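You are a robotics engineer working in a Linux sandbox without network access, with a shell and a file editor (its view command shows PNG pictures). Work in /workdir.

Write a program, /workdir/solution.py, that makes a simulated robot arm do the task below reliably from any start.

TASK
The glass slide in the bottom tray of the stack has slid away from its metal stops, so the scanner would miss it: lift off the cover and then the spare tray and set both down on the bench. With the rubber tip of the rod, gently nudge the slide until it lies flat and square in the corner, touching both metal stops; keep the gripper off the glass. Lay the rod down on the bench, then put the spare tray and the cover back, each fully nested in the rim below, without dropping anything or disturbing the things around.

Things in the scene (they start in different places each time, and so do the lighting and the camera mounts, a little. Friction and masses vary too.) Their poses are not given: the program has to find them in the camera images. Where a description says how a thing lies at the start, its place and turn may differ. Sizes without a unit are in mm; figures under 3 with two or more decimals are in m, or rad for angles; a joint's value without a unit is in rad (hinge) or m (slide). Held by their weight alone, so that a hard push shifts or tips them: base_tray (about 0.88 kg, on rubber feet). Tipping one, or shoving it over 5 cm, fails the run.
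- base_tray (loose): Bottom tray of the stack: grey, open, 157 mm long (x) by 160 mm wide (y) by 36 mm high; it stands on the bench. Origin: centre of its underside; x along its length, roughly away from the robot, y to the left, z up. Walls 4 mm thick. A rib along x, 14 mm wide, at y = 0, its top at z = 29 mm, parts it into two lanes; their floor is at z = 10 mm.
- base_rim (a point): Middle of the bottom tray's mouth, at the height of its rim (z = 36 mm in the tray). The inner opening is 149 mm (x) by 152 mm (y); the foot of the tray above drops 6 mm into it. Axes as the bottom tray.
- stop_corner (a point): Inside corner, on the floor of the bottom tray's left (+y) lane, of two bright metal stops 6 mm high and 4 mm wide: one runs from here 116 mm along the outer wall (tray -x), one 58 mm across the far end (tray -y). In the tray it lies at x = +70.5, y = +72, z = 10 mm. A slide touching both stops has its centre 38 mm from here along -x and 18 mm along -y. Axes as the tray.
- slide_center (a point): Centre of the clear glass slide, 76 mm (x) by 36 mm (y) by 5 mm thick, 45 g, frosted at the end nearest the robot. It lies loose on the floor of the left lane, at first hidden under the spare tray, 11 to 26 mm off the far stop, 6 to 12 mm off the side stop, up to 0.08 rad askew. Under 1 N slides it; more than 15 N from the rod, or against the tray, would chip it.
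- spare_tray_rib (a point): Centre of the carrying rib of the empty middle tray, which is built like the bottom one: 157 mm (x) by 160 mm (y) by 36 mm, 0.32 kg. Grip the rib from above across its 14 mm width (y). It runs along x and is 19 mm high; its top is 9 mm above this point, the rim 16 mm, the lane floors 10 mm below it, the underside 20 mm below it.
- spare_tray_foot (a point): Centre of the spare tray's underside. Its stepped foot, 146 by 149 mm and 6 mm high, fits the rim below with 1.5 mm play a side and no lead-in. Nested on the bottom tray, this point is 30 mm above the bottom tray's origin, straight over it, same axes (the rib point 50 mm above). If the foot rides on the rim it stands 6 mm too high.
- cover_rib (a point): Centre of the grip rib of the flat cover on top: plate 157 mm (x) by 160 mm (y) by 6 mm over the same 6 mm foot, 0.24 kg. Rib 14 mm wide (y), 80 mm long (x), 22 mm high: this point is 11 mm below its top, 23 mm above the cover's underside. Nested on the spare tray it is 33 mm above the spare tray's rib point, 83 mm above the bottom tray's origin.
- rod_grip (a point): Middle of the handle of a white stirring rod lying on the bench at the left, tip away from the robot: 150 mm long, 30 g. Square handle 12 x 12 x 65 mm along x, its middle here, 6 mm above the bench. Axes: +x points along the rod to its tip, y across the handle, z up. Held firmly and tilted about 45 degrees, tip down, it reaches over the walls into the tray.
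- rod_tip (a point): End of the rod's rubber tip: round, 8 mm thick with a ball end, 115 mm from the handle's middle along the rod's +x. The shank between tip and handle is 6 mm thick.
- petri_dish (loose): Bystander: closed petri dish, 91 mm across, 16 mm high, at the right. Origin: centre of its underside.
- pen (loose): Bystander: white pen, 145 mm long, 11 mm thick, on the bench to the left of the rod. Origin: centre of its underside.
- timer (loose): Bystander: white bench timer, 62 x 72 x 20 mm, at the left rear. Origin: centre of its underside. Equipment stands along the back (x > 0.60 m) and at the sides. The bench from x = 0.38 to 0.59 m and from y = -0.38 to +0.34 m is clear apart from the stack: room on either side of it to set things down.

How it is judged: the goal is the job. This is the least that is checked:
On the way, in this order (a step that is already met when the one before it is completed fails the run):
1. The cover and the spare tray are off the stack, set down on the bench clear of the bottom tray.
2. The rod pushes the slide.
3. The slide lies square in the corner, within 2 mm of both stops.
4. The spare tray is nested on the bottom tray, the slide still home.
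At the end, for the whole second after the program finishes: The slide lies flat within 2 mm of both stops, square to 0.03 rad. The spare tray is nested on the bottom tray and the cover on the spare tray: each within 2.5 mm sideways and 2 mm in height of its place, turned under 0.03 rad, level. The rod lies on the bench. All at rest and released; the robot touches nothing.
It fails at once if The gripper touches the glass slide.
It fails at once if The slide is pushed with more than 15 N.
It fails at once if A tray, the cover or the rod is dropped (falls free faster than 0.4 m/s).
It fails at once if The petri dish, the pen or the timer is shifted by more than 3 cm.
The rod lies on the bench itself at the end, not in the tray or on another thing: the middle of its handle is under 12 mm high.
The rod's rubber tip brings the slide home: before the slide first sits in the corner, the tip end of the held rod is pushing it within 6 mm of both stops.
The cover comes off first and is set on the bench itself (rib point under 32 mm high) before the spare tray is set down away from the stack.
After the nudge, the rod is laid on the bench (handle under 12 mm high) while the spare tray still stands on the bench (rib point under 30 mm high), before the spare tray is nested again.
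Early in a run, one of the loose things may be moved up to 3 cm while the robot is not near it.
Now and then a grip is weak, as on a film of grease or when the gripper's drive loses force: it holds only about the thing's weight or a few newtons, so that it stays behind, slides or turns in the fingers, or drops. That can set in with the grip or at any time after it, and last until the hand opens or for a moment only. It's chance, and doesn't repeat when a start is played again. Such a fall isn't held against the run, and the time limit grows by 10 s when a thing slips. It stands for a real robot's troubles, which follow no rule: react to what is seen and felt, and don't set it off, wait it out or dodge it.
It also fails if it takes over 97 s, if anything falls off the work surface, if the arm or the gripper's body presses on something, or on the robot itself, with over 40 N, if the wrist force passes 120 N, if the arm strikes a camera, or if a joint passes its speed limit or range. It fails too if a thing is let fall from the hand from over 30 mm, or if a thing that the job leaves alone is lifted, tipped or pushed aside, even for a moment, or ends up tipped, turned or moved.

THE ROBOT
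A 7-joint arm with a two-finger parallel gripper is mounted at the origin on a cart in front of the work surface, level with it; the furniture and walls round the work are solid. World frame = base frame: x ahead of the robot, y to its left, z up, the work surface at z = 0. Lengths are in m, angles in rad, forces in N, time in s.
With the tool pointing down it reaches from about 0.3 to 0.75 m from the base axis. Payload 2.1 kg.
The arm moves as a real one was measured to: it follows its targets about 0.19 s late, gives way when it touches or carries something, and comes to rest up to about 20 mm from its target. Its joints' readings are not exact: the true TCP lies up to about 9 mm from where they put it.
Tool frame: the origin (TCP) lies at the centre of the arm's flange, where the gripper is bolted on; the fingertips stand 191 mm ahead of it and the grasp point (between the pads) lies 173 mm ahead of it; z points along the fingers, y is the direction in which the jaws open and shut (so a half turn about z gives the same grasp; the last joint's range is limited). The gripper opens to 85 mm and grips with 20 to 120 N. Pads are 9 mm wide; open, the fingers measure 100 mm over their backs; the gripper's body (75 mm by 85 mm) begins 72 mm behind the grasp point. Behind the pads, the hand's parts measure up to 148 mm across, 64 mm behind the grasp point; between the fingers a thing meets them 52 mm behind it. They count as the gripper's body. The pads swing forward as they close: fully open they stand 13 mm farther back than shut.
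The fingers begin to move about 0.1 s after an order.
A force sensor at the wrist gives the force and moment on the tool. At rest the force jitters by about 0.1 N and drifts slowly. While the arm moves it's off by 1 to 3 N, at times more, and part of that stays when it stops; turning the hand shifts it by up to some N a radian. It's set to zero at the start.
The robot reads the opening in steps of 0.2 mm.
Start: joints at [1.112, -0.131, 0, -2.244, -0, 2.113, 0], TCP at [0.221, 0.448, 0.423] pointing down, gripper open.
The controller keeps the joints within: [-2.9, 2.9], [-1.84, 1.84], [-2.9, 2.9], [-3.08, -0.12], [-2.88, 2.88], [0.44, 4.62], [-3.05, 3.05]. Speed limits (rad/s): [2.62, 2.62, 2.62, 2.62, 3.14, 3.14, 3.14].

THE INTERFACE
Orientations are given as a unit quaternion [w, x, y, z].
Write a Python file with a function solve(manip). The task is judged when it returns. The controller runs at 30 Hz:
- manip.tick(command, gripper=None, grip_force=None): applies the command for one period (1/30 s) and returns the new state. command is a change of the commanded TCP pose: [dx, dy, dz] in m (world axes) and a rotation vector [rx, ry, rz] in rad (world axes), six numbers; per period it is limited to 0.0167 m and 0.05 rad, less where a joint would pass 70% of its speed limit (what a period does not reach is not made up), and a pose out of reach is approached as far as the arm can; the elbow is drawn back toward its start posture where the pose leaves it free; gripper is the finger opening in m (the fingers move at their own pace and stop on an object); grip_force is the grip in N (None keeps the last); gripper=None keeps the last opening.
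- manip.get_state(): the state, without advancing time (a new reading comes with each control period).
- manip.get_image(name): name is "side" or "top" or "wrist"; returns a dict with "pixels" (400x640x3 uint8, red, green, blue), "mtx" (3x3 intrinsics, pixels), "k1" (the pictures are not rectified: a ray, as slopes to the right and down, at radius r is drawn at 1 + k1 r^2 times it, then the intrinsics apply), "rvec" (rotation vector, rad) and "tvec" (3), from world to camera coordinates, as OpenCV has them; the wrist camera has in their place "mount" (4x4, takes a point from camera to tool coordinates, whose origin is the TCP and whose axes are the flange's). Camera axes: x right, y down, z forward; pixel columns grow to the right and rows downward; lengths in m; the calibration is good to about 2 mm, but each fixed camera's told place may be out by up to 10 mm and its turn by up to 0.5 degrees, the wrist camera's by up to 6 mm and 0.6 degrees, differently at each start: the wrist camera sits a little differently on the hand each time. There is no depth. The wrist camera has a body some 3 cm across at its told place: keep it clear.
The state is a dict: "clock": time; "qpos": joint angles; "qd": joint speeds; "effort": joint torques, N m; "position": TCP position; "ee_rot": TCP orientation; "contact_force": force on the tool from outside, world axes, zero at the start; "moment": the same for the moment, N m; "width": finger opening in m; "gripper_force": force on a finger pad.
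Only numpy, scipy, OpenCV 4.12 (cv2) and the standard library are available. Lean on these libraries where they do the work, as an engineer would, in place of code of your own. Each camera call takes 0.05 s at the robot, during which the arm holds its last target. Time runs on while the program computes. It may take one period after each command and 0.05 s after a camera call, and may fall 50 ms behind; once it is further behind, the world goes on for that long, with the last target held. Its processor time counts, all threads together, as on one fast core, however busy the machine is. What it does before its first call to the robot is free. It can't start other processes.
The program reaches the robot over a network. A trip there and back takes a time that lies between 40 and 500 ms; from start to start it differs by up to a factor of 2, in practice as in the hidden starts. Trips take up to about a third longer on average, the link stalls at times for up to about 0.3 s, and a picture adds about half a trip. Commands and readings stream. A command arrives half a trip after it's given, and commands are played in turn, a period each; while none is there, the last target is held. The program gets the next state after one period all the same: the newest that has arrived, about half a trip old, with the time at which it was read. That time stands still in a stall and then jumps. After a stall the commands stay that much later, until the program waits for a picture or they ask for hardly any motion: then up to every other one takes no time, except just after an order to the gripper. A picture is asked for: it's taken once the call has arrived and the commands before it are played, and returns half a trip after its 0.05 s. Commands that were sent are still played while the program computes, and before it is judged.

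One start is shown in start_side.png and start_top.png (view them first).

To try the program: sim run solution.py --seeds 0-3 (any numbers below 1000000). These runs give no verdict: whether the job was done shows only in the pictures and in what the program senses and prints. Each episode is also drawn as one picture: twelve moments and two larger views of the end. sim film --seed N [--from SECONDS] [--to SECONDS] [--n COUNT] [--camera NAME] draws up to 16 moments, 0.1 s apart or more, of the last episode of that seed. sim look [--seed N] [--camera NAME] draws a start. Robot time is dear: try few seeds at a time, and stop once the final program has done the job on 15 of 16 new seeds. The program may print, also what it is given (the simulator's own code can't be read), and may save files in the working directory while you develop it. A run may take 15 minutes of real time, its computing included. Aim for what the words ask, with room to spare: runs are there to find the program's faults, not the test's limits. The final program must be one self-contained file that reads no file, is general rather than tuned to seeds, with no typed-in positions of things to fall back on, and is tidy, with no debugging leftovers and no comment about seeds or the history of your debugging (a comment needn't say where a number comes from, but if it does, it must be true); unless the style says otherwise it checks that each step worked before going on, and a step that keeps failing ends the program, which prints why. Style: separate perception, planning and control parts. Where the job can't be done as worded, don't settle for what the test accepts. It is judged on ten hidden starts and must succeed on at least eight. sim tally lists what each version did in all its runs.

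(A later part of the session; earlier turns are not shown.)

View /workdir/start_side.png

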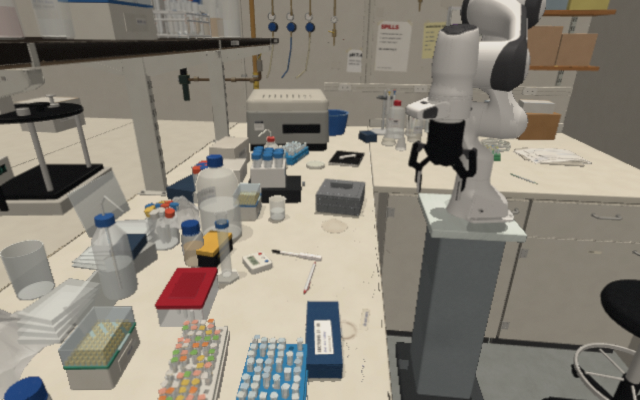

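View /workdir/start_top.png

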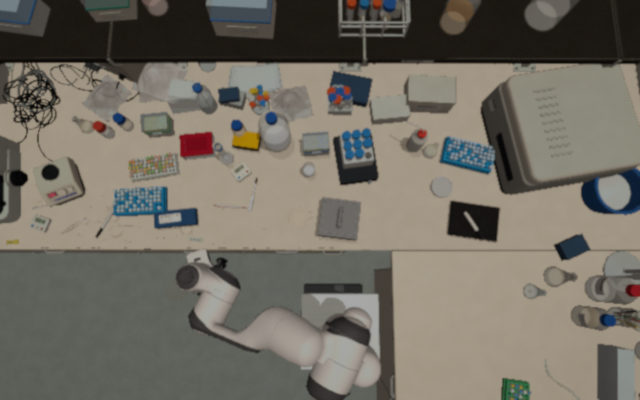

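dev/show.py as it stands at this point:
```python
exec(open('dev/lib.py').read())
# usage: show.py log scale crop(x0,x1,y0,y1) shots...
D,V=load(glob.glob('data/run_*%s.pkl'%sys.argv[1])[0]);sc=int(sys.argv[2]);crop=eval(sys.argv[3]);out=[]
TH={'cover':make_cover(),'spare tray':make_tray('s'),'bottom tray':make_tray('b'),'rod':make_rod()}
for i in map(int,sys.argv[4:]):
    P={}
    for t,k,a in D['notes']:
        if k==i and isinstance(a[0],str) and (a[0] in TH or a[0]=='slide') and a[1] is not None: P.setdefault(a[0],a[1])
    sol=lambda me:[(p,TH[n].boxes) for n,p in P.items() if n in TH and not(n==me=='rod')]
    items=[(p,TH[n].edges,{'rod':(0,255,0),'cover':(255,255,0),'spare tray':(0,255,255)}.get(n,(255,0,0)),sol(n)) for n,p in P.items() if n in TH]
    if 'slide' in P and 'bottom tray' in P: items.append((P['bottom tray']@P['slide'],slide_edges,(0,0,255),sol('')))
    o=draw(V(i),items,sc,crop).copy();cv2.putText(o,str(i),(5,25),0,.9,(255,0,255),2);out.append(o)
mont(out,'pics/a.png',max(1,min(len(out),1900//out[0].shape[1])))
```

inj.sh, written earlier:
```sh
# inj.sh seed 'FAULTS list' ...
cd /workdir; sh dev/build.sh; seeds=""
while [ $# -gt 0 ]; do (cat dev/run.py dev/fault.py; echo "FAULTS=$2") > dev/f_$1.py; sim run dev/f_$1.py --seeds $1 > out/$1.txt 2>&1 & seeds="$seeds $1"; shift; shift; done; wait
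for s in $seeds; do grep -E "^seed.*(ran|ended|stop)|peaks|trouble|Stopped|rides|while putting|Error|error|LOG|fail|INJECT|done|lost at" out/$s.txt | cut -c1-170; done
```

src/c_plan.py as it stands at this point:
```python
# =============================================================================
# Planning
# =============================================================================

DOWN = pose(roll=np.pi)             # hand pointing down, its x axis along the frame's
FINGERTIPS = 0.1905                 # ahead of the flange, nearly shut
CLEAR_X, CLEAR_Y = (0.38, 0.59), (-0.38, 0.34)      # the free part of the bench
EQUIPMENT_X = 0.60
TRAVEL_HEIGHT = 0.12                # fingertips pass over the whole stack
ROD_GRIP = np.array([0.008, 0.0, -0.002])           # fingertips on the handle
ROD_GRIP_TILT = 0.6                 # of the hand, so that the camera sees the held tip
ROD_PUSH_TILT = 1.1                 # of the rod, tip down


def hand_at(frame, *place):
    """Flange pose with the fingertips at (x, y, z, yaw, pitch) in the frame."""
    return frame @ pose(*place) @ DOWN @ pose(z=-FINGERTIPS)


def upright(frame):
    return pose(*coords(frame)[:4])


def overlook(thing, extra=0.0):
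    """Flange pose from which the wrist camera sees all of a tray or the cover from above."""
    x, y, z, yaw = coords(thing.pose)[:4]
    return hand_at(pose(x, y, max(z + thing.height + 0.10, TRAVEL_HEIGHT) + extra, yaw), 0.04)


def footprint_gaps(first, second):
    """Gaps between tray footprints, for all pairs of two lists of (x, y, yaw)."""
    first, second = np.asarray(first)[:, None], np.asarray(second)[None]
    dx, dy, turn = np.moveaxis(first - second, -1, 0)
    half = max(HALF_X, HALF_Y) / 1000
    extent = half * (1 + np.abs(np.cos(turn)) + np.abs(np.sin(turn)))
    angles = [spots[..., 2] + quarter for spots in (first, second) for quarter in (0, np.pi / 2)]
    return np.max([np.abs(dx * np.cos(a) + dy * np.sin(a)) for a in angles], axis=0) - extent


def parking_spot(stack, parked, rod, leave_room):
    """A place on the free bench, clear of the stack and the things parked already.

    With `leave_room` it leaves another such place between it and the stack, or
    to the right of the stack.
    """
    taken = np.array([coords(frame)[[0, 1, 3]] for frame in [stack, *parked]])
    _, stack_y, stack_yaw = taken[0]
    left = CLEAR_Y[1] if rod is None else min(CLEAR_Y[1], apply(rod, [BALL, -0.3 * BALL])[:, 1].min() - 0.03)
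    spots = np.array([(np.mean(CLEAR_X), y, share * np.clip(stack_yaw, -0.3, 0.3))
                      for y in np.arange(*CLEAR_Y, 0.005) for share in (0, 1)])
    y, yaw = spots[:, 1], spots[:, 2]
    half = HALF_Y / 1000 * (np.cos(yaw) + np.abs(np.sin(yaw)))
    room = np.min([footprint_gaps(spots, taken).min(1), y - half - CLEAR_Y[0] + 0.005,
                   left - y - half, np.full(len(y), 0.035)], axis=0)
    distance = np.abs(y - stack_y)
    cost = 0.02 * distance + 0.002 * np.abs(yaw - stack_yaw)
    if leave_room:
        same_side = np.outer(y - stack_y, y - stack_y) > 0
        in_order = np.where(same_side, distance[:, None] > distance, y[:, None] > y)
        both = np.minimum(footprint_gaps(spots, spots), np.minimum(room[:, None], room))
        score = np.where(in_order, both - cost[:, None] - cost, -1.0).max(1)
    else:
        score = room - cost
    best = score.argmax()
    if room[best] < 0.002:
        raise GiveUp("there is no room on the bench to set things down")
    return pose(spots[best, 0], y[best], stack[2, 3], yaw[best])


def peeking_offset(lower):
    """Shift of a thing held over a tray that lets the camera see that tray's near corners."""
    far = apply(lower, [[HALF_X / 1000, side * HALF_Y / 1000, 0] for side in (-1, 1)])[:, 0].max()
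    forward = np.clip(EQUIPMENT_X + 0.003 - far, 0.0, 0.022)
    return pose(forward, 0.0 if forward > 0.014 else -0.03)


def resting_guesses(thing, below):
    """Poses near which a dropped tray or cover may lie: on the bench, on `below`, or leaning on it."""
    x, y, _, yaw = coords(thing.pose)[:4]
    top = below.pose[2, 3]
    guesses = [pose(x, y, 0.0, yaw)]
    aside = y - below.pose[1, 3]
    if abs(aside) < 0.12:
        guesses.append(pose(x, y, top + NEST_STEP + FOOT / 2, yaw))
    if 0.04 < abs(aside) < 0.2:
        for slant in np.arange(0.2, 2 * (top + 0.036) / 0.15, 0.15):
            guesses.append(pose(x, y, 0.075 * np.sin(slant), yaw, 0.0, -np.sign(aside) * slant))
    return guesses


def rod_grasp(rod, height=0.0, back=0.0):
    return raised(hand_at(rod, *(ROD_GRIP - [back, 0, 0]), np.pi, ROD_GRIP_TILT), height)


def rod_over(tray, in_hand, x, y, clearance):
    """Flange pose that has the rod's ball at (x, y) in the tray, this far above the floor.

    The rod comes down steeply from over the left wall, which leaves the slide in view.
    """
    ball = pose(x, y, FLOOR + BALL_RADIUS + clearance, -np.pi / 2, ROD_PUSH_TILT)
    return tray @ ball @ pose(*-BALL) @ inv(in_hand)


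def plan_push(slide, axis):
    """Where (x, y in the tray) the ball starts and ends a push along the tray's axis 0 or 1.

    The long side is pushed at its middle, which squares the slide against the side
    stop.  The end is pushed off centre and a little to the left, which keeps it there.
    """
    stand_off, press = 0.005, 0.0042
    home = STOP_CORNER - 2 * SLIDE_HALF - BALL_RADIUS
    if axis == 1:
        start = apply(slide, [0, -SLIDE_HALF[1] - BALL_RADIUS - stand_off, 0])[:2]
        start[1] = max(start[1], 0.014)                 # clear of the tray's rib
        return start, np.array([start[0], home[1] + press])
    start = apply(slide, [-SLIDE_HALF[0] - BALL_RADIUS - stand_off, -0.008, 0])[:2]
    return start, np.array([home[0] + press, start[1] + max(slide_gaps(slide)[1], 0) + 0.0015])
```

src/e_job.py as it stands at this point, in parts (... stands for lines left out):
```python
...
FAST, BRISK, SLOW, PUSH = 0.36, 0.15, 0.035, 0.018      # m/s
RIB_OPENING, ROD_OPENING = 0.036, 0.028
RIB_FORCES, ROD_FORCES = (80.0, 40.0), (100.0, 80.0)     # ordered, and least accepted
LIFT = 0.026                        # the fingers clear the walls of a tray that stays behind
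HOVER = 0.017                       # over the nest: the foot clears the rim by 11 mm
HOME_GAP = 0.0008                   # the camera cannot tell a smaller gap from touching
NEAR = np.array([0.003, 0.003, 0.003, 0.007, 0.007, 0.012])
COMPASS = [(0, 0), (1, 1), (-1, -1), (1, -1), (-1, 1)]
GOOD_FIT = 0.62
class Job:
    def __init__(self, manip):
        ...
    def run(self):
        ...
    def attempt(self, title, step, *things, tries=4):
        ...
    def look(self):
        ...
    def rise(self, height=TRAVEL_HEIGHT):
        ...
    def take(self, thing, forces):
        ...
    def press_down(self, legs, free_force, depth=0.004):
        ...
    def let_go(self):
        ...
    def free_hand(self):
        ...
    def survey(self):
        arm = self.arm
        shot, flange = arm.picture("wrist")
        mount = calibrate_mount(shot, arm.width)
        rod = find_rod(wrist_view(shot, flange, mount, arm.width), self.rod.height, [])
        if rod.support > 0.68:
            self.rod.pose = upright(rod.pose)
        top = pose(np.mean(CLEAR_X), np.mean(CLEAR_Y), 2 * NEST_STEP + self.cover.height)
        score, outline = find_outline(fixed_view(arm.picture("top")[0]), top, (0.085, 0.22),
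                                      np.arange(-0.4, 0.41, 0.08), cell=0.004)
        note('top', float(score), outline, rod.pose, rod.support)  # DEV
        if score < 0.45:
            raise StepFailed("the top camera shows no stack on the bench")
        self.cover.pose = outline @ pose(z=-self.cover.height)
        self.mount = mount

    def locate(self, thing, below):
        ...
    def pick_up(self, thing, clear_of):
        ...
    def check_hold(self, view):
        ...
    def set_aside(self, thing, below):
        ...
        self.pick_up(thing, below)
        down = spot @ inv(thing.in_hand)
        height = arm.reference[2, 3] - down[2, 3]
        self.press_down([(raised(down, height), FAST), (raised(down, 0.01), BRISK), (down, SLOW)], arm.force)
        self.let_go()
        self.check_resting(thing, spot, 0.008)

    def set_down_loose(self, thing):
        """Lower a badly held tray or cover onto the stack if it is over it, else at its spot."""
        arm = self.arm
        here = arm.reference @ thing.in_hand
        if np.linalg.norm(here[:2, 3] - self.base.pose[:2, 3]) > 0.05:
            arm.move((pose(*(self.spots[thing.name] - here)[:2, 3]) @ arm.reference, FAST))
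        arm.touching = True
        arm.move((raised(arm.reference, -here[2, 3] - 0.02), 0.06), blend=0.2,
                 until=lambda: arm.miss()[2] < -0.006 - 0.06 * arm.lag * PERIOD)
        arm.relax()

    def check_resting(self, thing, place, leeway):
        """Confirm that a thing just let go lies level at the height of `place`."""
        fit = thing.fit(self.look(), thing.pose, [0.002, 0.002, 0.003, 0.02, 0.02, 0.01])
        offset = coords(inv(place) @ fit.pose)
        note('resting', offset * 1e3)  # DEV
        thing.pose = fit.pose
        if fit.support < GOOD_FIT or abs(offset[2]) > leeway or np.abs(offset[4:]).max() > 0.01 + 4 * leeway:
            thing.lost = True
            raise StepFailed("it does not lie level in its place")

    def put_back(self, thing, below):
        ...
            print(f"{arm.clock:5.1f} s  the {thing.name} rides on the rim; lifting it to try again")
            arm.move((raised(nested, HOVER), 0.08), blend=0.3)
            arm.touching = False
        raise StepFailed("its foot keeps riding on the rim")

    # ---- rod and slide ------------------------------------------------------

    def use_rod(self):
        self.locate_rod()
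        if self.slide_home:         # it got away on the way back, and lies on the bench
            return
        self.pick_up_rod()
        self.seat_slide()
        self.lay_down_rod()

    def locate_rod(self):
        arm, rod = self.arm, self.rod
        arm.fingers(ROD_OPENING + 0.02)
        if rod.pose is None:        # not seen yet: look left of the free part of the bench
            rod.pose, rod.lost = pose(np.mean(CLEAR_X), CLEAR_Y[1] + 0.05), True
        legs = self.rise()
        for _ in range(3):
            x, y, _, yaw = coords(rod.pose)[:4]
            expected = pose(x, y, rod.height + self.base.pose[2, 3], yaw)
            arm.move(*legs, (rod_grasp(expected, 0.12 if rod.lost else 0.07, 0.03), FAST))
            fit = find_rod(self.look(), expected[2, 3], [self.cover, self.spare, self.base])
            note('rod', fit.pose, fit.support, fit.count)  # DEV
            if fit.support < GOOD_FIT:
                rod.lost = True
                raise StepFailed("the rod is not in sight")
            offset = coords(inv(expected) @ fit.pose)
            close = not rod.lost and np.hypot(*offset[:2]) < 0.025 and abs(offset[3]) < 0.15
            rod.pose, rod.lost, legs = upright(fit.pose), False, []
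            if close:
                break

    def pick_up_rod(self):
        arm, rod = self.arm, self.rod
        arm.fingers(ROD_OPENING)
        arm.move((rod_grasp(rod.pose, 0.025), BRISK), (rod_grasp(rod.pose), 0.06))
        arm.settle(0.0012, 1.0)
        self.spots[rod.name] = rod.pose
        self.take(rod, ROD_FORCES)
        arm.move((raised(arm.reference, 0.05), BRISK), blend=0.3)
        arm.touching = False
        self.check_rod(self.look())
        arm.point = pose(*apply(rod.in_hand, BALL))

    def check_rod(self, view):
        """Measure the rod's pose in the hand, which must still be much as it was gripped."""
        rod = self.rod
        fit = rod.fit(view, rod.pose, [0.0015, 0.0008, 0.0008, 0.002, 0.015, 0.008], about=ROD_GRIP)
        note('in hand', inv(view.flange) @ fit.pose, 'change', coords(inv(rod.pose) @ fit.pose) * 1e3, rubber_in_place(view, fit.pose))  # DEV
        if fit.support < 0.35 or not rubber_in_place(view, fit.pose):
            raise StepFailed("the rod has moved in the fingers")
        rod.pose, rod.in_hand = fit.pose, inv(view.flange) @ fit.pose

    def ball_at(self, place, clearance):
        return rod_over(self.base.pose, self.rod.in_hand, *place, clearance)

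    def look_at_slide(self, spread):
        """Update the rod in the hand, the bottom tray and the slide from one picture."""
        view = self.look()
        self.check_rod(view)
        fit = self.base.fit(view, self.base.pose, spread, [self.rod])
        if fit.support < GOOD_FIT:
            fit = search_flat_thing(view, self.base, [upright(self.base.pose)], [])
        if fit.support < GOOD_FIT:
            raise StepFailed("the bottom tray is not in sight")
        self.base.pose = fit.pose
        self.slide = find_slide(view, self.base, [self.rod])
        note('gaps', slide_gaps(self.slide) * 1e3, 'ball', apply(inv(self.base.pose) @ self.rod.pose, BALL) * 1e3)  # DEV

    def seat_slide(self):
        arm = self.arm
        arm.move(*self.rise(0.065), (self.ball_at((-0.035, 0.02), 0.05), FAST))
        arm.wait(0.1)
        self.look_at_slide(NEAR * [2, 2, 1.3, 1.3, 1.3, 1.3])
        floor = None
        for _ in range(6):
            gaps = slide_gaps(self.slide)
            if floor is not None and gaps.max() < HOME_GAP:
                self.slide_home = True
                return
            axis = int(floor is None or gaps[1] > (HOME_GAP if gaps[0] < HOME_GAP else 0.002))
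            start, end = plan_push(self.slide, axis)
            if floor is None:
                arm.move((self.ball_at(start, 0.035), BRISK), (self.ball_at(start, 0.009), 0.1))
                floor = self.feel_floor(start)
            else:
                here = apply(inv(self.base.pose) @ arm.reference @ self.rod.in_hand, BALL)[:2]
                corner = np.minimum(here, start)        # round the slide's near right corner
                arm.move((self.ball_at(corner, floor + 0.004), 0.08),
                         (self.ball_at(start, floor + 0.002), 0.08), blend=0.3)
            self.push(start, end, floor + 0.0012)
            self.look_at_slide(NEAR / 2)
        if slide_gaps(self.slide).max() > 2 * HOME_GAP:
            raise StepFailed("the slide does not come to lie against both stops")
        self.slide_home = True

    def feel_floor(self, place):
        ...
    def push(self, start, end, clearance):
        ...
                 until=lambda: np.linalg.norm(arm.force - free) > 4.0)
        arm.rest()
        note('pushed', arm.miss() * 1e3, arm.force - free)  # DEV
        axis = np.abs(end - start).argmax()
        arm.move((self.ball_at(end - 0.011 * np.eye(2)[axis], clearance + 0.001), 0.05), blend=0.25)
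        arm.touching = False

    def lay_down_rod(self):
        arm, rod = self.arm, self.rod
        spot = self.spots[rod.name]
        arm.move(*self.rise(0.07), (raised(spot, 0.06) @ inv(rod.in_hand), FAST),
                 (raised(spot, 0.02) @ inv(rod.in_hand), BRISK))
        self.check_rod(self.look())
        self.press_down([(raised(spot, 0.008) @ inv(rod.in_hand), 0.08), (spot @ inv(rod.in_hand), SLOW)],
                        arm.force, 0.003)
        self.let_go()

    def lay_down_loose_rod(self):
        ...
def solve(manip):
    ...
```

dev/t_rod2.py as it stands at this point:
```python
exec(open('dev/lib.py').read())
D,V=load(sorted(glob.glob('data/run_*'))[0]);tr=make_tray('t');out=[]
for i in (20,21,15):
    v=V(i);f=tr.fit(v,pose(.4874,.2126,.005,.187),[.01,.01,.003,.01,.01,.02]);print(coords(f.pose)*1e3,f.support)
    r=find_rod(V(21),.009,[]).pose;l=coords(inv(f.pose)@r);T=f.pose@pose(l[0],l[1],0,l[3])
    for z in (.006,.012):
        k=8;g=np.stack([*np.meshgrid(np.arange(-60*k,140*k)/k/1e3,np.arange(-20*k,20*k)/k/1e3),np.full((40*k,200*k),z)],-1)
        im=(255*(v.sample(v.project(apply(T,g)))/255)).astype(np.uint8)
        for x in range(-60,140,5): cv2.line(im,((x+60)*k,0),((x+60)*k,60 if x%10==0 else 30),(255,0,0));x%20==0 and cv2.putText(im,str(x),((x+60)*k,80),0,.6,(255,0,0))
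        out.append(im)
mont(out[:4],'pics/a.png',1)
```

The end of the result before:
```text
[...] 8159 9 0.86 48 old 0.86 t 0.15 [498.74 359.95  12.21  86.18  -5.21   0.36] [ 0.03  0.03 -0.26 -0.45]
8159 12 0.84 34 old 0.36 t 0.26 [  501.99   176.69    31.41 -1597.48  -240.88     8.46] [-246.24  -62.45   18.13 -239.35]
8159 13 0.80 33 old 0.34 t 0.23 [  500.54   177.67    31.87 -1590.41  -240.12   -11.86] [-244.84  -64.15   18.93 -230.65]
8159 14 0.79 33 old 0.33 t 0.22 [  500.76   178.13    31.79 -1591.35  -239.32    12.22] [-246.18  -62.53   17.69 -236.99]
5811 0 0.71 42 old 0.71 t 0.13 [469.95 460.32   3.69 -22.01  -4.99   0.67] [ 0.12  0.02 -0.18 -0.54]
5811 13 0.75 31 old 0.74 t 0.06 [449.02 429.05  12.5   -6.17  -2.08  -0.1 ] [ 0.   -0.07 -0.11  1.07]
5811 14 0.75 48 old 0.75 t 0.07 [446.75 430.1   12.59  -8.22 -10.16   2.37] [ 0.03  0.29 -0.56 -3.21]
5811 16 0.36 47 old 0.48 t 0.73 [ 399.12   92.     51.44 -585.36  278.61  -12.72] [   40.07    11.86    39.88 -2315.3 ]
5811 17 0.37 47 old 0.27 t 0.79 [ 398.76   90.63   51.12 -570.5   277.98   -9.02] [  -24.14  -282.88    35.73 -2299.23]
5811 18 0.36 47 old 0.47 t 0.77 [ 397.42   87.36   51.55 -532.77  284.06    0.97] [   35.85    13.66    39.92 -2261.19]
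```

```bash
cd /workdir && python3 - <<'E'
p='/workdir/src/c_plan.py';s=open(p).read()
old=s[s.index('def resting_guesses'):s.index('def rod_over')]
s=s.replace(old,'''def resting_guesses(thing, below):
    """Poses near which a dropped tray or cover may lie: on the bench, on `below`, or leaning on it."""
    tray = upright(below.pose)
    x, y, _, yaw = coords(inv(tray) @ thing.pose)[:4]
    bench, side = -NEST_STEP * round(tray[2, 3] / NEST_STEP), np.sign(y)
    guesses = [pose(x, y, bench, yaw), pose(x, side * 0.21, bench, yaw),
               pose(x, side * 0.03, NEST_STEP + FOOT / 2, yaw)]
    rim, half = below.height - bench, HALF_Y / 1000
    for slant in np.arange(0.15, np.arcsin(rim / half), 0.13):
        overhang = min(rim / np.tan(slant) - half * np.cos(slant), half * np.cos(slant))
        guesses.append(pose(x, side * (half + overhang), bench + 0.075 * np.sin(slant),
                            yaw, 0.0, -side * slant))
    return [tray @ guess for guess in guesses]


def handy_yaw(x, y, yaw):
    """This yaw of the hand or the opposite one, whichever suits the last joint at (x, y)."""
    least = np.arctan2(y, x) - 0.25
    return least + (yaw - least) % np.pi


def rod_lookout(rod):
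    """Flange pose from which the wrist camera sees the bench all round the rod."""
    x, y, _, yaw = coords(rod @ pose(*BALL / 2))[:4]
    return hand_at(pose(x, y, 0.17, handy_yaw(x, y, yaw)), 0.07)


def rod_grasp(rod, height=0.0, back=0.0):
    return raised(hand_at(rod, *(ROD_GRIP - [back, 0, 0]), np.pi, ROD_GRIP_TILT), height)


def fallen_rod_grasp(rod, tray):
    """Grasp square to the rod, for which there is room wherever it may have fallen."""
    x, y, z = apply(inv(tray) @ rod, ROD_GRIP)
    if abs(x) < HALF_X / 1000 and 0 < y < HALF_Y / 1000 and z < FLOOR + 0.012:
        raise GiveUp("the rod fell so that the fingers cannot take it without touching the glass")
    x, y, _, yaw = coords(rod)[:4]
    return hand_at(rod, *ROD_GRIP, handy_yaw(x, y, yaw) - yaw)


''')
open(p,'w').write(s)

p='/workdir/src/e_job.py';s=open(p).read()
s=s.replace('''        rod = find_rod(wrist_view(shot, flange, mount, arm.width), self.rod.height, [])
        if rod.support > 0.68:
            self.rod.pose = upright(rod.pose)
''','''        rod = find_rod(wrist_view(shot, flange, mount, arm.width), LEFT_OF_CLEAR, 0.18, 0.0, [])
        if rod.support > GOOD_FIT:
            self.rod.pose = upright(rod.pose)
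''')
old=s[s.index('    def set_down_loose'):s.index('    def check_resting')]
s=s.replace(old,'''    def set_down_loose(self, thing):
        """Lower a badly held tray or cover where it is, unless that is on the stack's edge."""
        arm = self.arm
        here = arm.reference @ thing.in_hand
        if 0.05 < np.linalg.norm(here[:2, 3] - self.base.pose[:2, 3]) < 0.19 and here[2, 3] > 0.03:
            arm.move((pose(*(self.spots[thing.name] - here)[:2, 3]) @ arm.reference, FAST))
        arm.touching = True
        arm.move((raised(arm.reference, -here[2, 3] - 0.02), 0.05), blend=0.2,
                 until=lambda: arm.miss()[2] < -0.004 - 0.05 * arm.lag * PERIOD)
        arm.relax()

''')
old=s[s.index('    def use_rod'):s.index('    def check_rod')]
s=s.replace(old,'''    def use_rod(self):
        rod = self.rod
        self.locate_rod()
        spot = self.spots.setdefault(rod.name, upright(rod.pose))
        if not (self.rod_on_bench() and (self.slide_home or is_near(rod.pose, spot, 0.05, 0.4))):
            self.pick_up_rod(fallen_rod_grasp(rod.pose, self.base.pose))
            self.lay_down_rod(in_view=False)
            self.locate_rod()
            if not self.rod_on_bench():
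                raise StepFailed("the rod does not lie on the bench")
        if self.slide_home:         # the rod got away on its way back
            self.recheck_slide()
            return
        rod.pose = upright(rod.pose)
        self.pick_up_rod(rod_grasp(rod.pose))
        self.check_rod(self.look())
        self.seat_slide()
        self.lay_down_rod(in_view=True)

    def rod_on_bench(self):
        height = self.rod.pose[2, 3] - self.spots[self.rod.name][2, 3]
        return height < 0.007 and tilt(self.rod.pose) < 0.06

    def locate_rod(self):
        """Look for the rod: from close by where the usual grasp suits, else from high up."""
        arm, rod = self.arm, self.rod
        arm.fingers(ROD_OPENING + 0.02)
        if rod.pose is None:
            rod.pose, rod.lost = pose(*LEFT_OF_CLEAR) @ pose(*-BALL), True
        bench, legs = self.stack[2, 3], self.rise()
        for _ in range(3):
            x, y, _, yaw = coords(rod.pose)[:4]
            expected = pose(x, y, bench + rod.height, yaw)
            arm.move(*legs, (rod_lookout(rod.pose) if rod.lost else rod_grasp(expected, 0.07, 0.03), FAST))
            centre = apply(rod.pose, BALL * (0.5 if rod.lost else 0.8))[:2]
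            fit = find_rod(self.look(), centre, 0.2 if rod.lost else 0.08, bench,
                           [self.cover, self.spare, self.base])
            note('rod', fit.pose, fit.support, fit.count)  # DEV
            if fit.support < GOOD_FIT:
                # The fingers may hide it: the next look is from another side.
                rod.pose, rod.lost = pose(*centre, 0.0, yaw - rod.lost) @ pose(*-BALL / 2), True
                raise StepFailed("the rod is not in sight")
            seen_well = not rod.lost and is_near(fit.pose, expected, 0.025, 0.15)
            rod.pose, rod.lost, legs = fit.pose, False, []
            if seen_well or not is_near(rod.pose, self.spots.get(rod.name, rod.pose), 0.05, 0.4):
                break

    def pick_up_rod(self, grasp):
        arm, rod = self.arm, self.rod
        arm.fingers(ROD_OPENING)
        arm.move((raised(grasp, 0.05), 0.25), (raised(grasp, 0.02), BRISK), (grasp, 0.06))
        arm.settle(0.0012, 1.0)
        rod.lost = True             # for as long as the fingers may have shifted it
        self.take(rod, ROD_FORCES)
        rod.lost = False
        arm.move((raised(arm.reference, 0.05), BRISK), blend=0.3)
        arm.touching, arm.point = False, pose(*apply(rod.in_hand, BALL))

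''')
s=s.replace('''        """Measure the rod's pose in the hand, which must still be much as it was gripped."""''','''        """Measure the rod's pose between the fingers, which must be much as it was."""''')
old=s[s.index('    def lay_down_rod'):s.index('def solve')]
s=s.replace(old,'''    def recheck_slide(self):
        """Make sure that a falling rod has not knocked the slide out of its corner."""
        self.arm.move(*self.rise(), (overlook(self.base), FAST))
        self.measure_slide(self.look(), 2 * NEAR, [])
        self.slide_home = slide_gaps(self.slide).max() < 2 * HOME_GAP
        if not self.slide_home:
            raise StepFailed("the slide has left its corner")

    def lay_down_rod(self, in_view):
        """Lay the rod on its spot; the camera watches it if the grasp has its tip in view."""
        arm, rod = self.arm, self.rod

        def over_spot(height):
            return raised(self.spots[rod.name], height) @ inv(rod.in_hand)

        arm.move(*self.rise(0.07), (over_spot(0.06), FAST), (over_spot(0.02), BRISK))
        if in_view:
            self.check_rod(self.look())
        else:
            arm.rest()
        self.press_down([(over_spot(0.008), 0.08), (over_spot(0.0), SLOW)], arm.force, 0.003)
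        self.let_go()
        if in_view:
            self.check_rod(self.look())
            if not self.rod_on_bench():
                raise StepFailed("the rod does not lie on the bench")

    def lay_down_loose_rod(self):
        """Lay the rod back on its spot even if it hangs or swings in the fingers."""
        arm, spot = self.arm, self.spots[self.rod.name]
        length = BALL[0] - ROD_GRIP[0]

        def hand(height, forward):
            return spot @ pose(forward, 0.0, height) @ inv(self.rod.in_hand)

        arm.point, arm.touching = pose(z=FINGERTIPS), True
        fingertips = (arm.reference @ arm.point)[:3, 3]
        legs = []
        if np.linalg.norm(fingertips[:2] - spot[:2, 3]) > 0.06:
            legs, fingertips[2] = [*self.rise(0.16), (hand(0.16, 0.8 * length), FAST)], 0.16
        steepest = np.arcsin(np.clip((fingertips[2] - spot[2, 3]) / length, 0.0, 0.98))
        arc = [(hand(length * np.sin(a) + 0.002, length * (1 - np.cos(a))), 0.12)
               for a in np.linspace(steepest, 0, 5)]
        arm.move(*legs, arc[0])
        arm.fingers(0.0, 20.0)      # lightly, so that the bench can turn it
        arm.held_width = None
        arm.move(*arc[1:])
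        arm.rest()


''')
old=s[s.index('    def look_at_slide'):s.index('    def seat_slide')]
s=s.replace(old,'''    def measure_slide(self, view, spread, others):
        """Update the poses of the bottom tray and of the slide in it."""
        fit = self.base.fit(view, self.base.pose, spread, others)
        if fit.support < GOOD_FIT:
            fit = search_flat_thing(view, self.base, [upright(self.base.pose)], [])
        if fit.support < GOOD_FIT:
            raise StepFailed("the bottom tray is not in sight")
        self.base.pose = fit.pose
        self.slide = find_slide(view, self.base, others)
        note('gaps', slide_gaps(self.slide) * 1e3, 'ball', apply(inv(self.base.pose) @ self.rod.pose, BALL) * 1e3)  # DEV

    def look_at_rod_and_slide(self, spread):
        view = self.look()
        self.check_rod(view)
        self.measure_slide(view, spread, [self.rod])

''')
s=s.replace("self.look_at_slide(","self.look_at_rod_and_slide(").replace("tries=4","tries=5")
open(p,'w').write(s)
p='/workdir/src/c_plan.py';s=open(p).read()
s=s.replace("EQUIPMENT_X = 0.60\n","LEFT_OF_CLEAR = (CLEAR_X[1] - 0.04, CLEAR_Y[1] + 0.06)      # where the search for the rod starts\nEQUIPMENT_X = 0.60\n")
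open(p,'w').write(s)
p='/workdir/src/a_head.py';s=open(p).read()
s=s.replace('''def unit(''','''def is_near(frame, other, distance, turn):
    offset = difference(frame, other)
    return np.linalg.norm(offset[:3]) < distance and np.linalg.norm(offset[3:]) < turn


def unit(''')
open(p,'w').write(s)
E
cat > dev/t_g.py <<'E'
exec(open('dev/lib.py').read())
b=make_tray('b');c=make_cover()
for z in (.005,.035):
    b.pose=pose(.45,0,z,.1);c.pose=pose(.47,.15,.09,.05)
    for g in resting_guesses(c,b): print(coords(g)*1e3)
# slide from an upright overlook picture
D,V=load(glob.glob('data/run_*5811.pkl')[0])
v=V(10);b.pose=pose(.446,.005,.006,.029);f=b.fit(v,b.pose,2*NEAR);print(f.support,coords(f.pose)*1e3);b.pose=f.pose
print(slide_gaps(find_slide(v,b,[]))*1e3)
E
python3 dev/t_g.py
```

```text
[470. 150.   5.  50.   0.   0.]
[463.74 212.43   5.    50.     0.     0.  ]
[481.71  33.33  38.    50.     0.     0.  ]
[ 468.82  161.79   16.21   50.      0.   -150.  ]
[ 471.89  131.15   25.73   50.      0.   -280.  ]
[ 475.77   92.49   34.9    50.      0.   -410.  ]
[470. 150.   5.  50.   0.   0.]
[463.74 212.43   5.    50.     0.     0.  ]
[481.71  33.33  68.    50.     0.     0.  ]
[ 468.82  161.79   16.21   50.      0.   -150.  ]
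[ 469.04  159.58   25.73   50.      0.   -280.  ]
[ 469.39  156.09   34.9    50.      0.   -410.  ]
[ 472.57  124.36   43.56   50.      0.   -540.  ]
[ 474.66  103.58   51.57   50.      0.   -670.  ]
[ 475.88   91.4    58.8    50.      0.   -800.  ]
[ 476.57   84.47   65.12   50.      0.   -930.  ]
0.8203616167855445 [440.63  -2.61   3.    26.35  -7.46 -26.38]
[21.98 14.26]
```

```bash
cd /workdir && sh dev/inj.sh 20 "[('use_rod','rod',lambda j:off(j)<.25,True,.014,.2)]" 21 "[('use_rod','rod',lambda j:j.slide is not None and j.arm.touching,True,.014,.3),('use_rod','rod',lambda j:j.slide_home and off(j)>.17,True,.014,.2)]" 22 "[('set_aside','cover',lambda j:off(j)>.03,True,.016,.2),('set_aside','spare tray',lambda j:off(j)>.03,True,.016,.2)]" 23 "[('put_back','spare tray',lambda j:off(j)<.17,True,.016,.2),('put_back','cover',lambda j:off(j)<.16,True,.016,.2)]"
```

```text
seed 20: ran (67.48 s, 2.16 s of it while the program computed)
  peaks (forces smoothed over 0.04 s; joint_speed as a share of its limit): {'wrist_N': 11.1, 'joint_speed': 0.58}
      0.4 s  done: find the stack
      8.2 s  done: set the cover aside
     14.7 s  done: set the spare tray aside
    22.5 #10 INJECT use_rod rod 0.241
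     23.0 s  trouble while trying to nudge the slide home and lay the rod down: the grip is weak
     23.0 s  while putting it down: it slipped out of the fingers
    23.0 #10 lost at [  419.1   149.8   159.6 -1302.2   925.7    18.3]
     55.6 s  done: nudge the slide home and lay the rod down
     61.0 s  trouble while trying to nest the spare tray: the grip is weak
    61.4 #19 lost at [ 492.2 -193.6    9.5   31.3  -20.2  -16.3]
     63.0 s  trouble while trying to nest the spare tray: the spare tray is not in sight
     63.7 s  trouble while trying to nest the spare tray: the spare tray is not in sight
     64.8 s  trouble while trying to nest the spare tray: the spare tray is not in sight
     65.8 s  trouble while trying to nest the spare tray: the spare tray is not in sight
    Stopped: could not nest the spare tray in 5 tries: the spare tray is not in sight
    LOG /workdir/data/run_222524_5811.pkl
seed 21: ran (97.37 s, 2.23 s of it while the program computed)
  peaks (forces smoothed over 0.04 s; joint_speed as a share of its limit): {'wrist_N': 11.59, 'joint_speed': 0.59}
      0.4 s  done: find the stack
      4.6 s  trouble while trying to set the cover aside: the grip is weak
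    5.2 #2 lost at [ 467.3   41.    64.1 -126.1  -14.6    0.2]
     12.8 s  done: set the cover aside
     16.9 s  trouble while trying to set the spare tray aside: it slipped out of the fingers
    16.9 #6 lost at [ 465.6   38.9   54.9 -125.1  -12.8   -6.8]
     24.5 s  done: set the spare tray aside
    35.9 #13 INJECT use_rod rod 0.072
     36.4 s  trouble while trying to nudge the slide home and lay the rod down: the grip is weak
     36.5 s  while putting it down: it slipped out of the fingers
    36.5 #13 lost at [  495.2   102.5   124.4 -1660.3  1087.5    43.6]
    63.8 #19 INJECT use_rod rod 0.175
     64.2 s  trouble while trying to nudge the slide home and lay the rod down: the grip is weak
     64.3 s  while putting it down: it slipped out of the fingers
    64.3 #19 lost at [ 466.   268.5  139.6 -991.   661.9   -3.5]
     77.8 s  done: nudge the slide home and lay the rod down
     86.3 s  done: nest the spare tray
     95.2 s  done: nest the cover
    LOG /workdir/data/run_222602_8159.pkl
seed 22: ran (75.37 s, 1.37 s of it while the program computed)
  peaks (forces smoothed over 0.04 s; joint_speed as a share of its limit): {'wrist_N': 7.03, 'joint_speed': 0.6}
      0.4 s  done: find the stack
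    5.8 #3 INJECT set_aside cover 0.032
      6.3 s  trouble while trying to set the cover aside: the grip is weak
      6.5 s  while putting it down: it slipped out of the fingers
    6.5 #3 lost at [495.8  20.3  97.4  53.2 -11.3   1.4]
     14.8 s  done: set the cover aside
    19.7 #8 INJECT set_aside spare tray 0.033
     20.1 s  trouble while trying to set the spare tray aside: the grip is weak
     20.2 s  while putting it down: it slipped out of the fingers
    20.2 #8 lost at [493.5  10.   65.2  84.1  -8.4  -0.6]
     27.8 s  done: set the spare tray aside
     52.7 s  done: nudge the slide home and lay the rod down
     63.2 s  done: nest the spare tray
     73.2 s  done: nest the cover
    LOG /workdir/data/run_222557_7716.pkl
seed 23: ran (84.91 s, 1.54 s of it while the program computed)
  peaks (forces smoothed over 0.04 s; joint_speed as a share of its limit): {'wrist_N': 7.94, 'joint_speed': 0.56}
      0.5 s  done: find the stack
      8.3 s  done: set the cover aside
     12.0 s  trouble while trying to set the spare tray aside: the grip is weak
    12.5 #5 lost at [ 494.3   15.9   44.9 -123.5  -22.1   -0.1]
     16.6 s  trouble while trying to set the spare tray aside: the grip is weak
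    17.1 #6 lost at [ 494.3   12.6   43.1 -125.1  -24.7   -3.1]
     24.3 s  done: set the spare tray aside
     50.0 s  done: nudge the slide home and lay the rod down
    57.2 #19 INJECT put_back spare tray 0.165
     57.7 s  trouble while trying to nest the spare tray: the grip is weak
     57.8 s  while putting it down: it slipped out of the fingers
    57.8 #19 lost at [ 510.   -52.7   58.7 -118.1  -22.9   -7.4]
     67.0 s  done: nest the spare tray
    71.7 #25 INJECT put_back cover 0.156
     72.1 s  trouble while trying to nest the cover: the grip is weak
     72.3 s  while putting it down: it slipped out of the fingers
    72.3 #25 lost at [ 510.3   67.1   89.4 -128.7  -25.    -4.2]
     82.7 s  done: nest the cover
    LOG /workdir/data/run_222580_6259.pkl
```

```bash
cd /workdir && grep -n "" out/20.txt | sed -n 28,110p | cut -c1-160; python3 dev/show.py 222524_5811 1 0,640,0,400 11 12 13 19 20 21
```

```text
28:    20.6 #9 grip 5.436 101.394 [-0.08 -0.12 -0.64  1.21  2.12  0.11]
29:    21.4 #10 rod [446.1 429.2  63.3 -12.3  -0.3  -2.2] 0.933 31
30:    21.4 #10 in hand [    6.4     0.4   184.5 -3138.   -602.   3140.8] change [-0.63  0.57 -0.07 -3.03 -0.12  0.03] True
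31:    22.5 #10 INJECT use_rod rod 0.241
32:     23.0 s  trouble while trying to nudge the slide home and lay the rod down: the grip is weak
33:     23.0 s  while putting it down: it slipped out of the fingers
34:    23.0 #10 lost at [  419.1   149.8   159.6 -1302.2   925.7    18.3]
35:    24.7 #11 rod [  384.9   235.3    12.4 -1119.5  -101.2    17.8] 0.874 47
36:    27.6 #11 settle [-2.53 -0.24 -3.7  -4.93  5.7   0.15] [-2.28 -0.29 -3.57 -2.95  6.6   1.54] 1.008 trim [-2.17  0.97 -6.52 -4.85  5.67 -0.01]
37:    28.1 #11 grip 4.832 98.49 [-2.42 -0.95 -4.08 -3.61  7.43  1.13]
38:    32.3 #11 press [ 1.06 -0.87 -1.25  1.26  1.61 -1.31] [-0.37 -1.73  7.96]
39:    34.6 #12 rod [ 438.6  437.6   12.5 -117.1   -1.5    0.2] 0.725 48
40:    36.9 #12 settle [ 0.76 -0.38  2.71 -1.78 -3.68  0.11] [-0.32  0.61  2.36  0.43 -0.68  2.7 ] 1.0 trim [-0.08  0.5  -0.    2.93 -6.03 -0.87]
41:    37.5 #12 grip 5.738 100.64 [ 0.08 -1.08  0.69 -1.05  0.75  0.41]
42:    38.5 #13 rod [ 441.   437.1   64.5 -123.4   -3.4   -0.4] 0.918 32
43:    38.5 #13 in hand [    3.4     0.3   184.5 -3136.5  -601.5  3137.5] change [ 1.64  1.34  0.3  -4.65  0.85 -0.03] True
44:    40.6 #14 rod [  404.2    78.5   170.7 -1507.9  1112.6    41.1] 0.649 33
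45:    40.6 #14 in hand [    2.9     0.1   185.1 -3137.9  -607.7  3138.4] change [ 0.71 -0.16 -0.2   1.24  6.24  0.06] True
46:    40.6 #14 bottom tray [446.7   6.7   5.7  23.7 -21.3 -13.1] 0.902 128
47:    40.6 #14 slide [12.2 41.7 10.  49.1 -0.   0. ] 0.761 33 1.375
48:    40.6 #14 gaps [21.22 14.14] ball [-37.45  22.87  66.55]
49:    42.3 #14 settle [-1.02 -0.58  2.11  0.93 -4.12 -1.48] [ 0.38 -0.62  1.08 -2.15 -0.95 -0.3 ] 0.458 trim [-0.55 -0.2   0.24 -1.13 -7.59 -1.21]
50:    43.5 #14 floor -2.687 1.246
51:    44.2 #14 settle [-0.14 -1.05 -0.54 -4.19  2.23 -0.51] [-0.12 -0.77 -0.49 -3.76  2.1  -0.27] 0.067 trim [-0.38 -0.23  0.17 -3.06 -6.59 -1.22]
52:    45.8 #14 pushed [0.17 2.14 1.   2.62 1.35 0.31] [-0.18 -0.59  0.53]
53:    46.6 #15 rod [  455.2    84.7   118.  -1508.3  1085.7    44.1] 0.614 32
54:    46.6 #15 in hand [    3.3     0.    184.9 -3138.   -604.9  3138.5] change [-0.44 -0.11 -0.07  0.04 -2.76  0.  ] True
55:    46.6 #15 bottom tray [445.9   6.8   5.3  26.4 -16.8  -8.1] 0.831 132
56:    46.6 #15 slide [11.7 53.7 10.   0.2  0.   0. ] 0.659 29 1.459
57:    46.6 #15 gaps [20.82  0.31] ball [13.44 25.79 14.46]
58:    48.4 #15 settle [ 0.36 -0.06 -0.5  -0.46  0.45  0.49] [ 0.36 -0.06 -0.5  -0.46  0.45  0.49] 0.0 trim [ 0.81 -0.22 -0.05 -3.44 -5.69 -0.99]
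59:    50.5 #15 pushed [ 1.8  -0.67  0.26 -0.81 -3.75  1.49] [-0.89  0.49  0.56]
60:    51.2 #16 rod [  424.8   104.6   116.8 -1506.7  1091.3    41.8] 0.51 32
61:    51.2 #16 in hand [    3.4     0.    185.  -3141.4  -605.1  3140.4] change [-0.03  0.02 -0.09  2.77  0.13  0.02] True
62:    51.2 #16 bottom tray [446.5   7.5   5.9  26.1 -17.2  -5.8] 0.834 127
63:    51.2 #16 slide [33.8 53.8 10.  -2.9  0.   0. ] 0.663 34 1.46
64:    51.2 #16 gaps [-1.27  0.32] ball [-16.92  46.4   12.99]
65:    53.8 #17 rod [447.5 429.   30.6 -11.3  -1.6  -7. ] 0.92 32
66:    53.8 #17 in hand [    3.4     0.4   184.9 -3135.1  -601.5  3136.8] change [-0.04  0.39  0.05 -5.18 -3.59  0.02] True
67:    55.0 #17 press [-0.91  0.73 -3.06  4.12  2.74 -0.7 ] [ 0.32 -0.22  0.98]
68:    55.6 #18 rod [447.6 428.7  11.9  -8.1  -6.3  -2.7] 0.724 43
69:    55.6 #18 in hand [    4.6     0.6   184.7 -3139.2  -598.6  3141.2] change [-0.65 -0.21 -0.17  2.26 -3.73  0.05] True
70:     55.6 s  done: nudge the slide home and lay the rod down
71:    59.0 #19 spare tray [ 489.8 -193.6    6.    30.3  -12.7  -16.1] 0.903 260
72:    60.4 #19 settle [-0.94  0.42  0.28  2.9   4.48  0.03] [-0.94  0.42  0.28  2.9   4.48  0.03] 0.0 trim [ 0.51 -0.37 -0.09 -1.88 -1.37  0.46]
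73:    60.9 #19 grip 9.664 80.759 [-0.2  -0.6   0.57 -1.64  0.73 -1.73]
74:     61.0 s  trouble while trying to nest the spare tray: the grip is weak
75:    61.4 #19 lost at [ 492.2 -193.6    9.5   31.3  -20.2  -16.3]
76:    63.0 #20 spare tray [ 488.5 -184.1    8.2   25.1    0.8   -0.6] 0.464 260
77:    63.0 #20 spare tray [ 488.5 -184.1    8.2   25.1    0.7   -0.8] 0.464 260
78:    63.0 #20 spare tray [442.1 -13.3  19.5  46.9  22.   59. ] 0.498 223
79:    63.0 #20 spare tray [ 488.5 -184.1    8.1   25.1   -0.1    7.7] 0.462 260
80:    63.0 #20 spare tray [ 488.2 -183.4    9.6   26.2   -7.8  180.8] 0.342 260
81:    63.0 #20 spare tray [ 484.6 -116.7   42.7   25.7   -4.4  376.8] 0.378 260
82:     63.0 s  trouble while trying to nest the spare tray: the spare tray is not in sight
83:    63.7 #21 spare tray [ 488.6 -183.6    8.4   25.8   -0.5    1.6] 0.468 260
84:    63.7 #21 spare tray [ 488.6 -183.7    8.4   25.8   -0.6    1.5] 0.468 260
85:    63.7 #21 spare tray [441.5 -14.6  23.7  23.  -14.8 -19.8] 0.566 173
86:    63.7 #21 spare tray [ 488.7 -183.6    8.4   26.1   -2.     7.8] 0.465 260
87:    63.7 #21 spare tray [ 488.4 -176.5   17.6   23.8   40.9  119.2] 0.344 260
88:    63.7 #21 spare tray [ 484.  -116.3   41.8   25.7   -8.4  373.7] 0.385 260
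89:     63.7 s  trouble while trying to nest the spare tray: the spare tray is not in sight
90:    64.8 #22 spare tray [ 488.9 -184.     8.9   26.1   -0.8   -5.2] 0.464 260
91:    64.8 #22 spare tray [ 489.  -184.     8.9   26.2   -0.7   -4.7] 0.463 260
92:    64.8 #22 spare tray [442.5 -12.8  19.1  46.9  20.8  64.3] 0.528 219
93:    64.8 #22 spare tray [ 489.  -183.9    8.8   26.4   -2.1    2.2] 0.458 260
94:    64.8 #22 spare tray [ 489.5 -183.4    9.4   25.5   -6.7  148.4] 0.357 260
95:    64.8 #22 spare tray [ 485.9 -105.9   32.3   26.9   -1.3  378.2] 0.303 260
96:     64.8 s  trouble while trying to nest the spare tray: the spare tray is not in sight
97:    65.8 #23 spare tray [ 488.9 -183.9    8.7   26.2   -0.1   -7.4] 0.473 260
98:    65.8 #23 spare tray [ 488.9 -183.9    8.7   26.2   -0.4   -7.4] 0.473 260
99:    65.8 #23 spare tray [ 444.6  -11.8   25.    76.4   62.  -115.7] 0.506 188
100:    65.8 #23 spare tray [ 488.9 -183.9    8.6   26.4   -1.6    0.9] 0.47 260
101:    65.8 #23 spare tray [ 489.3 -184.3   12.9   23.5   -7.   117.6] 0.377 260
102:    65.8 #23 spare tray [ 484.8 -116.6   42.4   26.4   -7.6  374.1] 0.388 260
103:     65.8 s  trouble while trying to nest the spare tray: the spare tray is not in sight
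104:    Stopped: could not nest the spare tray in 5 tries: the spare tray is not in sight
105:    LOG /workdir/data/run_222524_5811.pkl
106:seed 20 drawn, picture: /workdir/pics/film_16_20.png
107:1 run
```

View /workdir/pics/a.png

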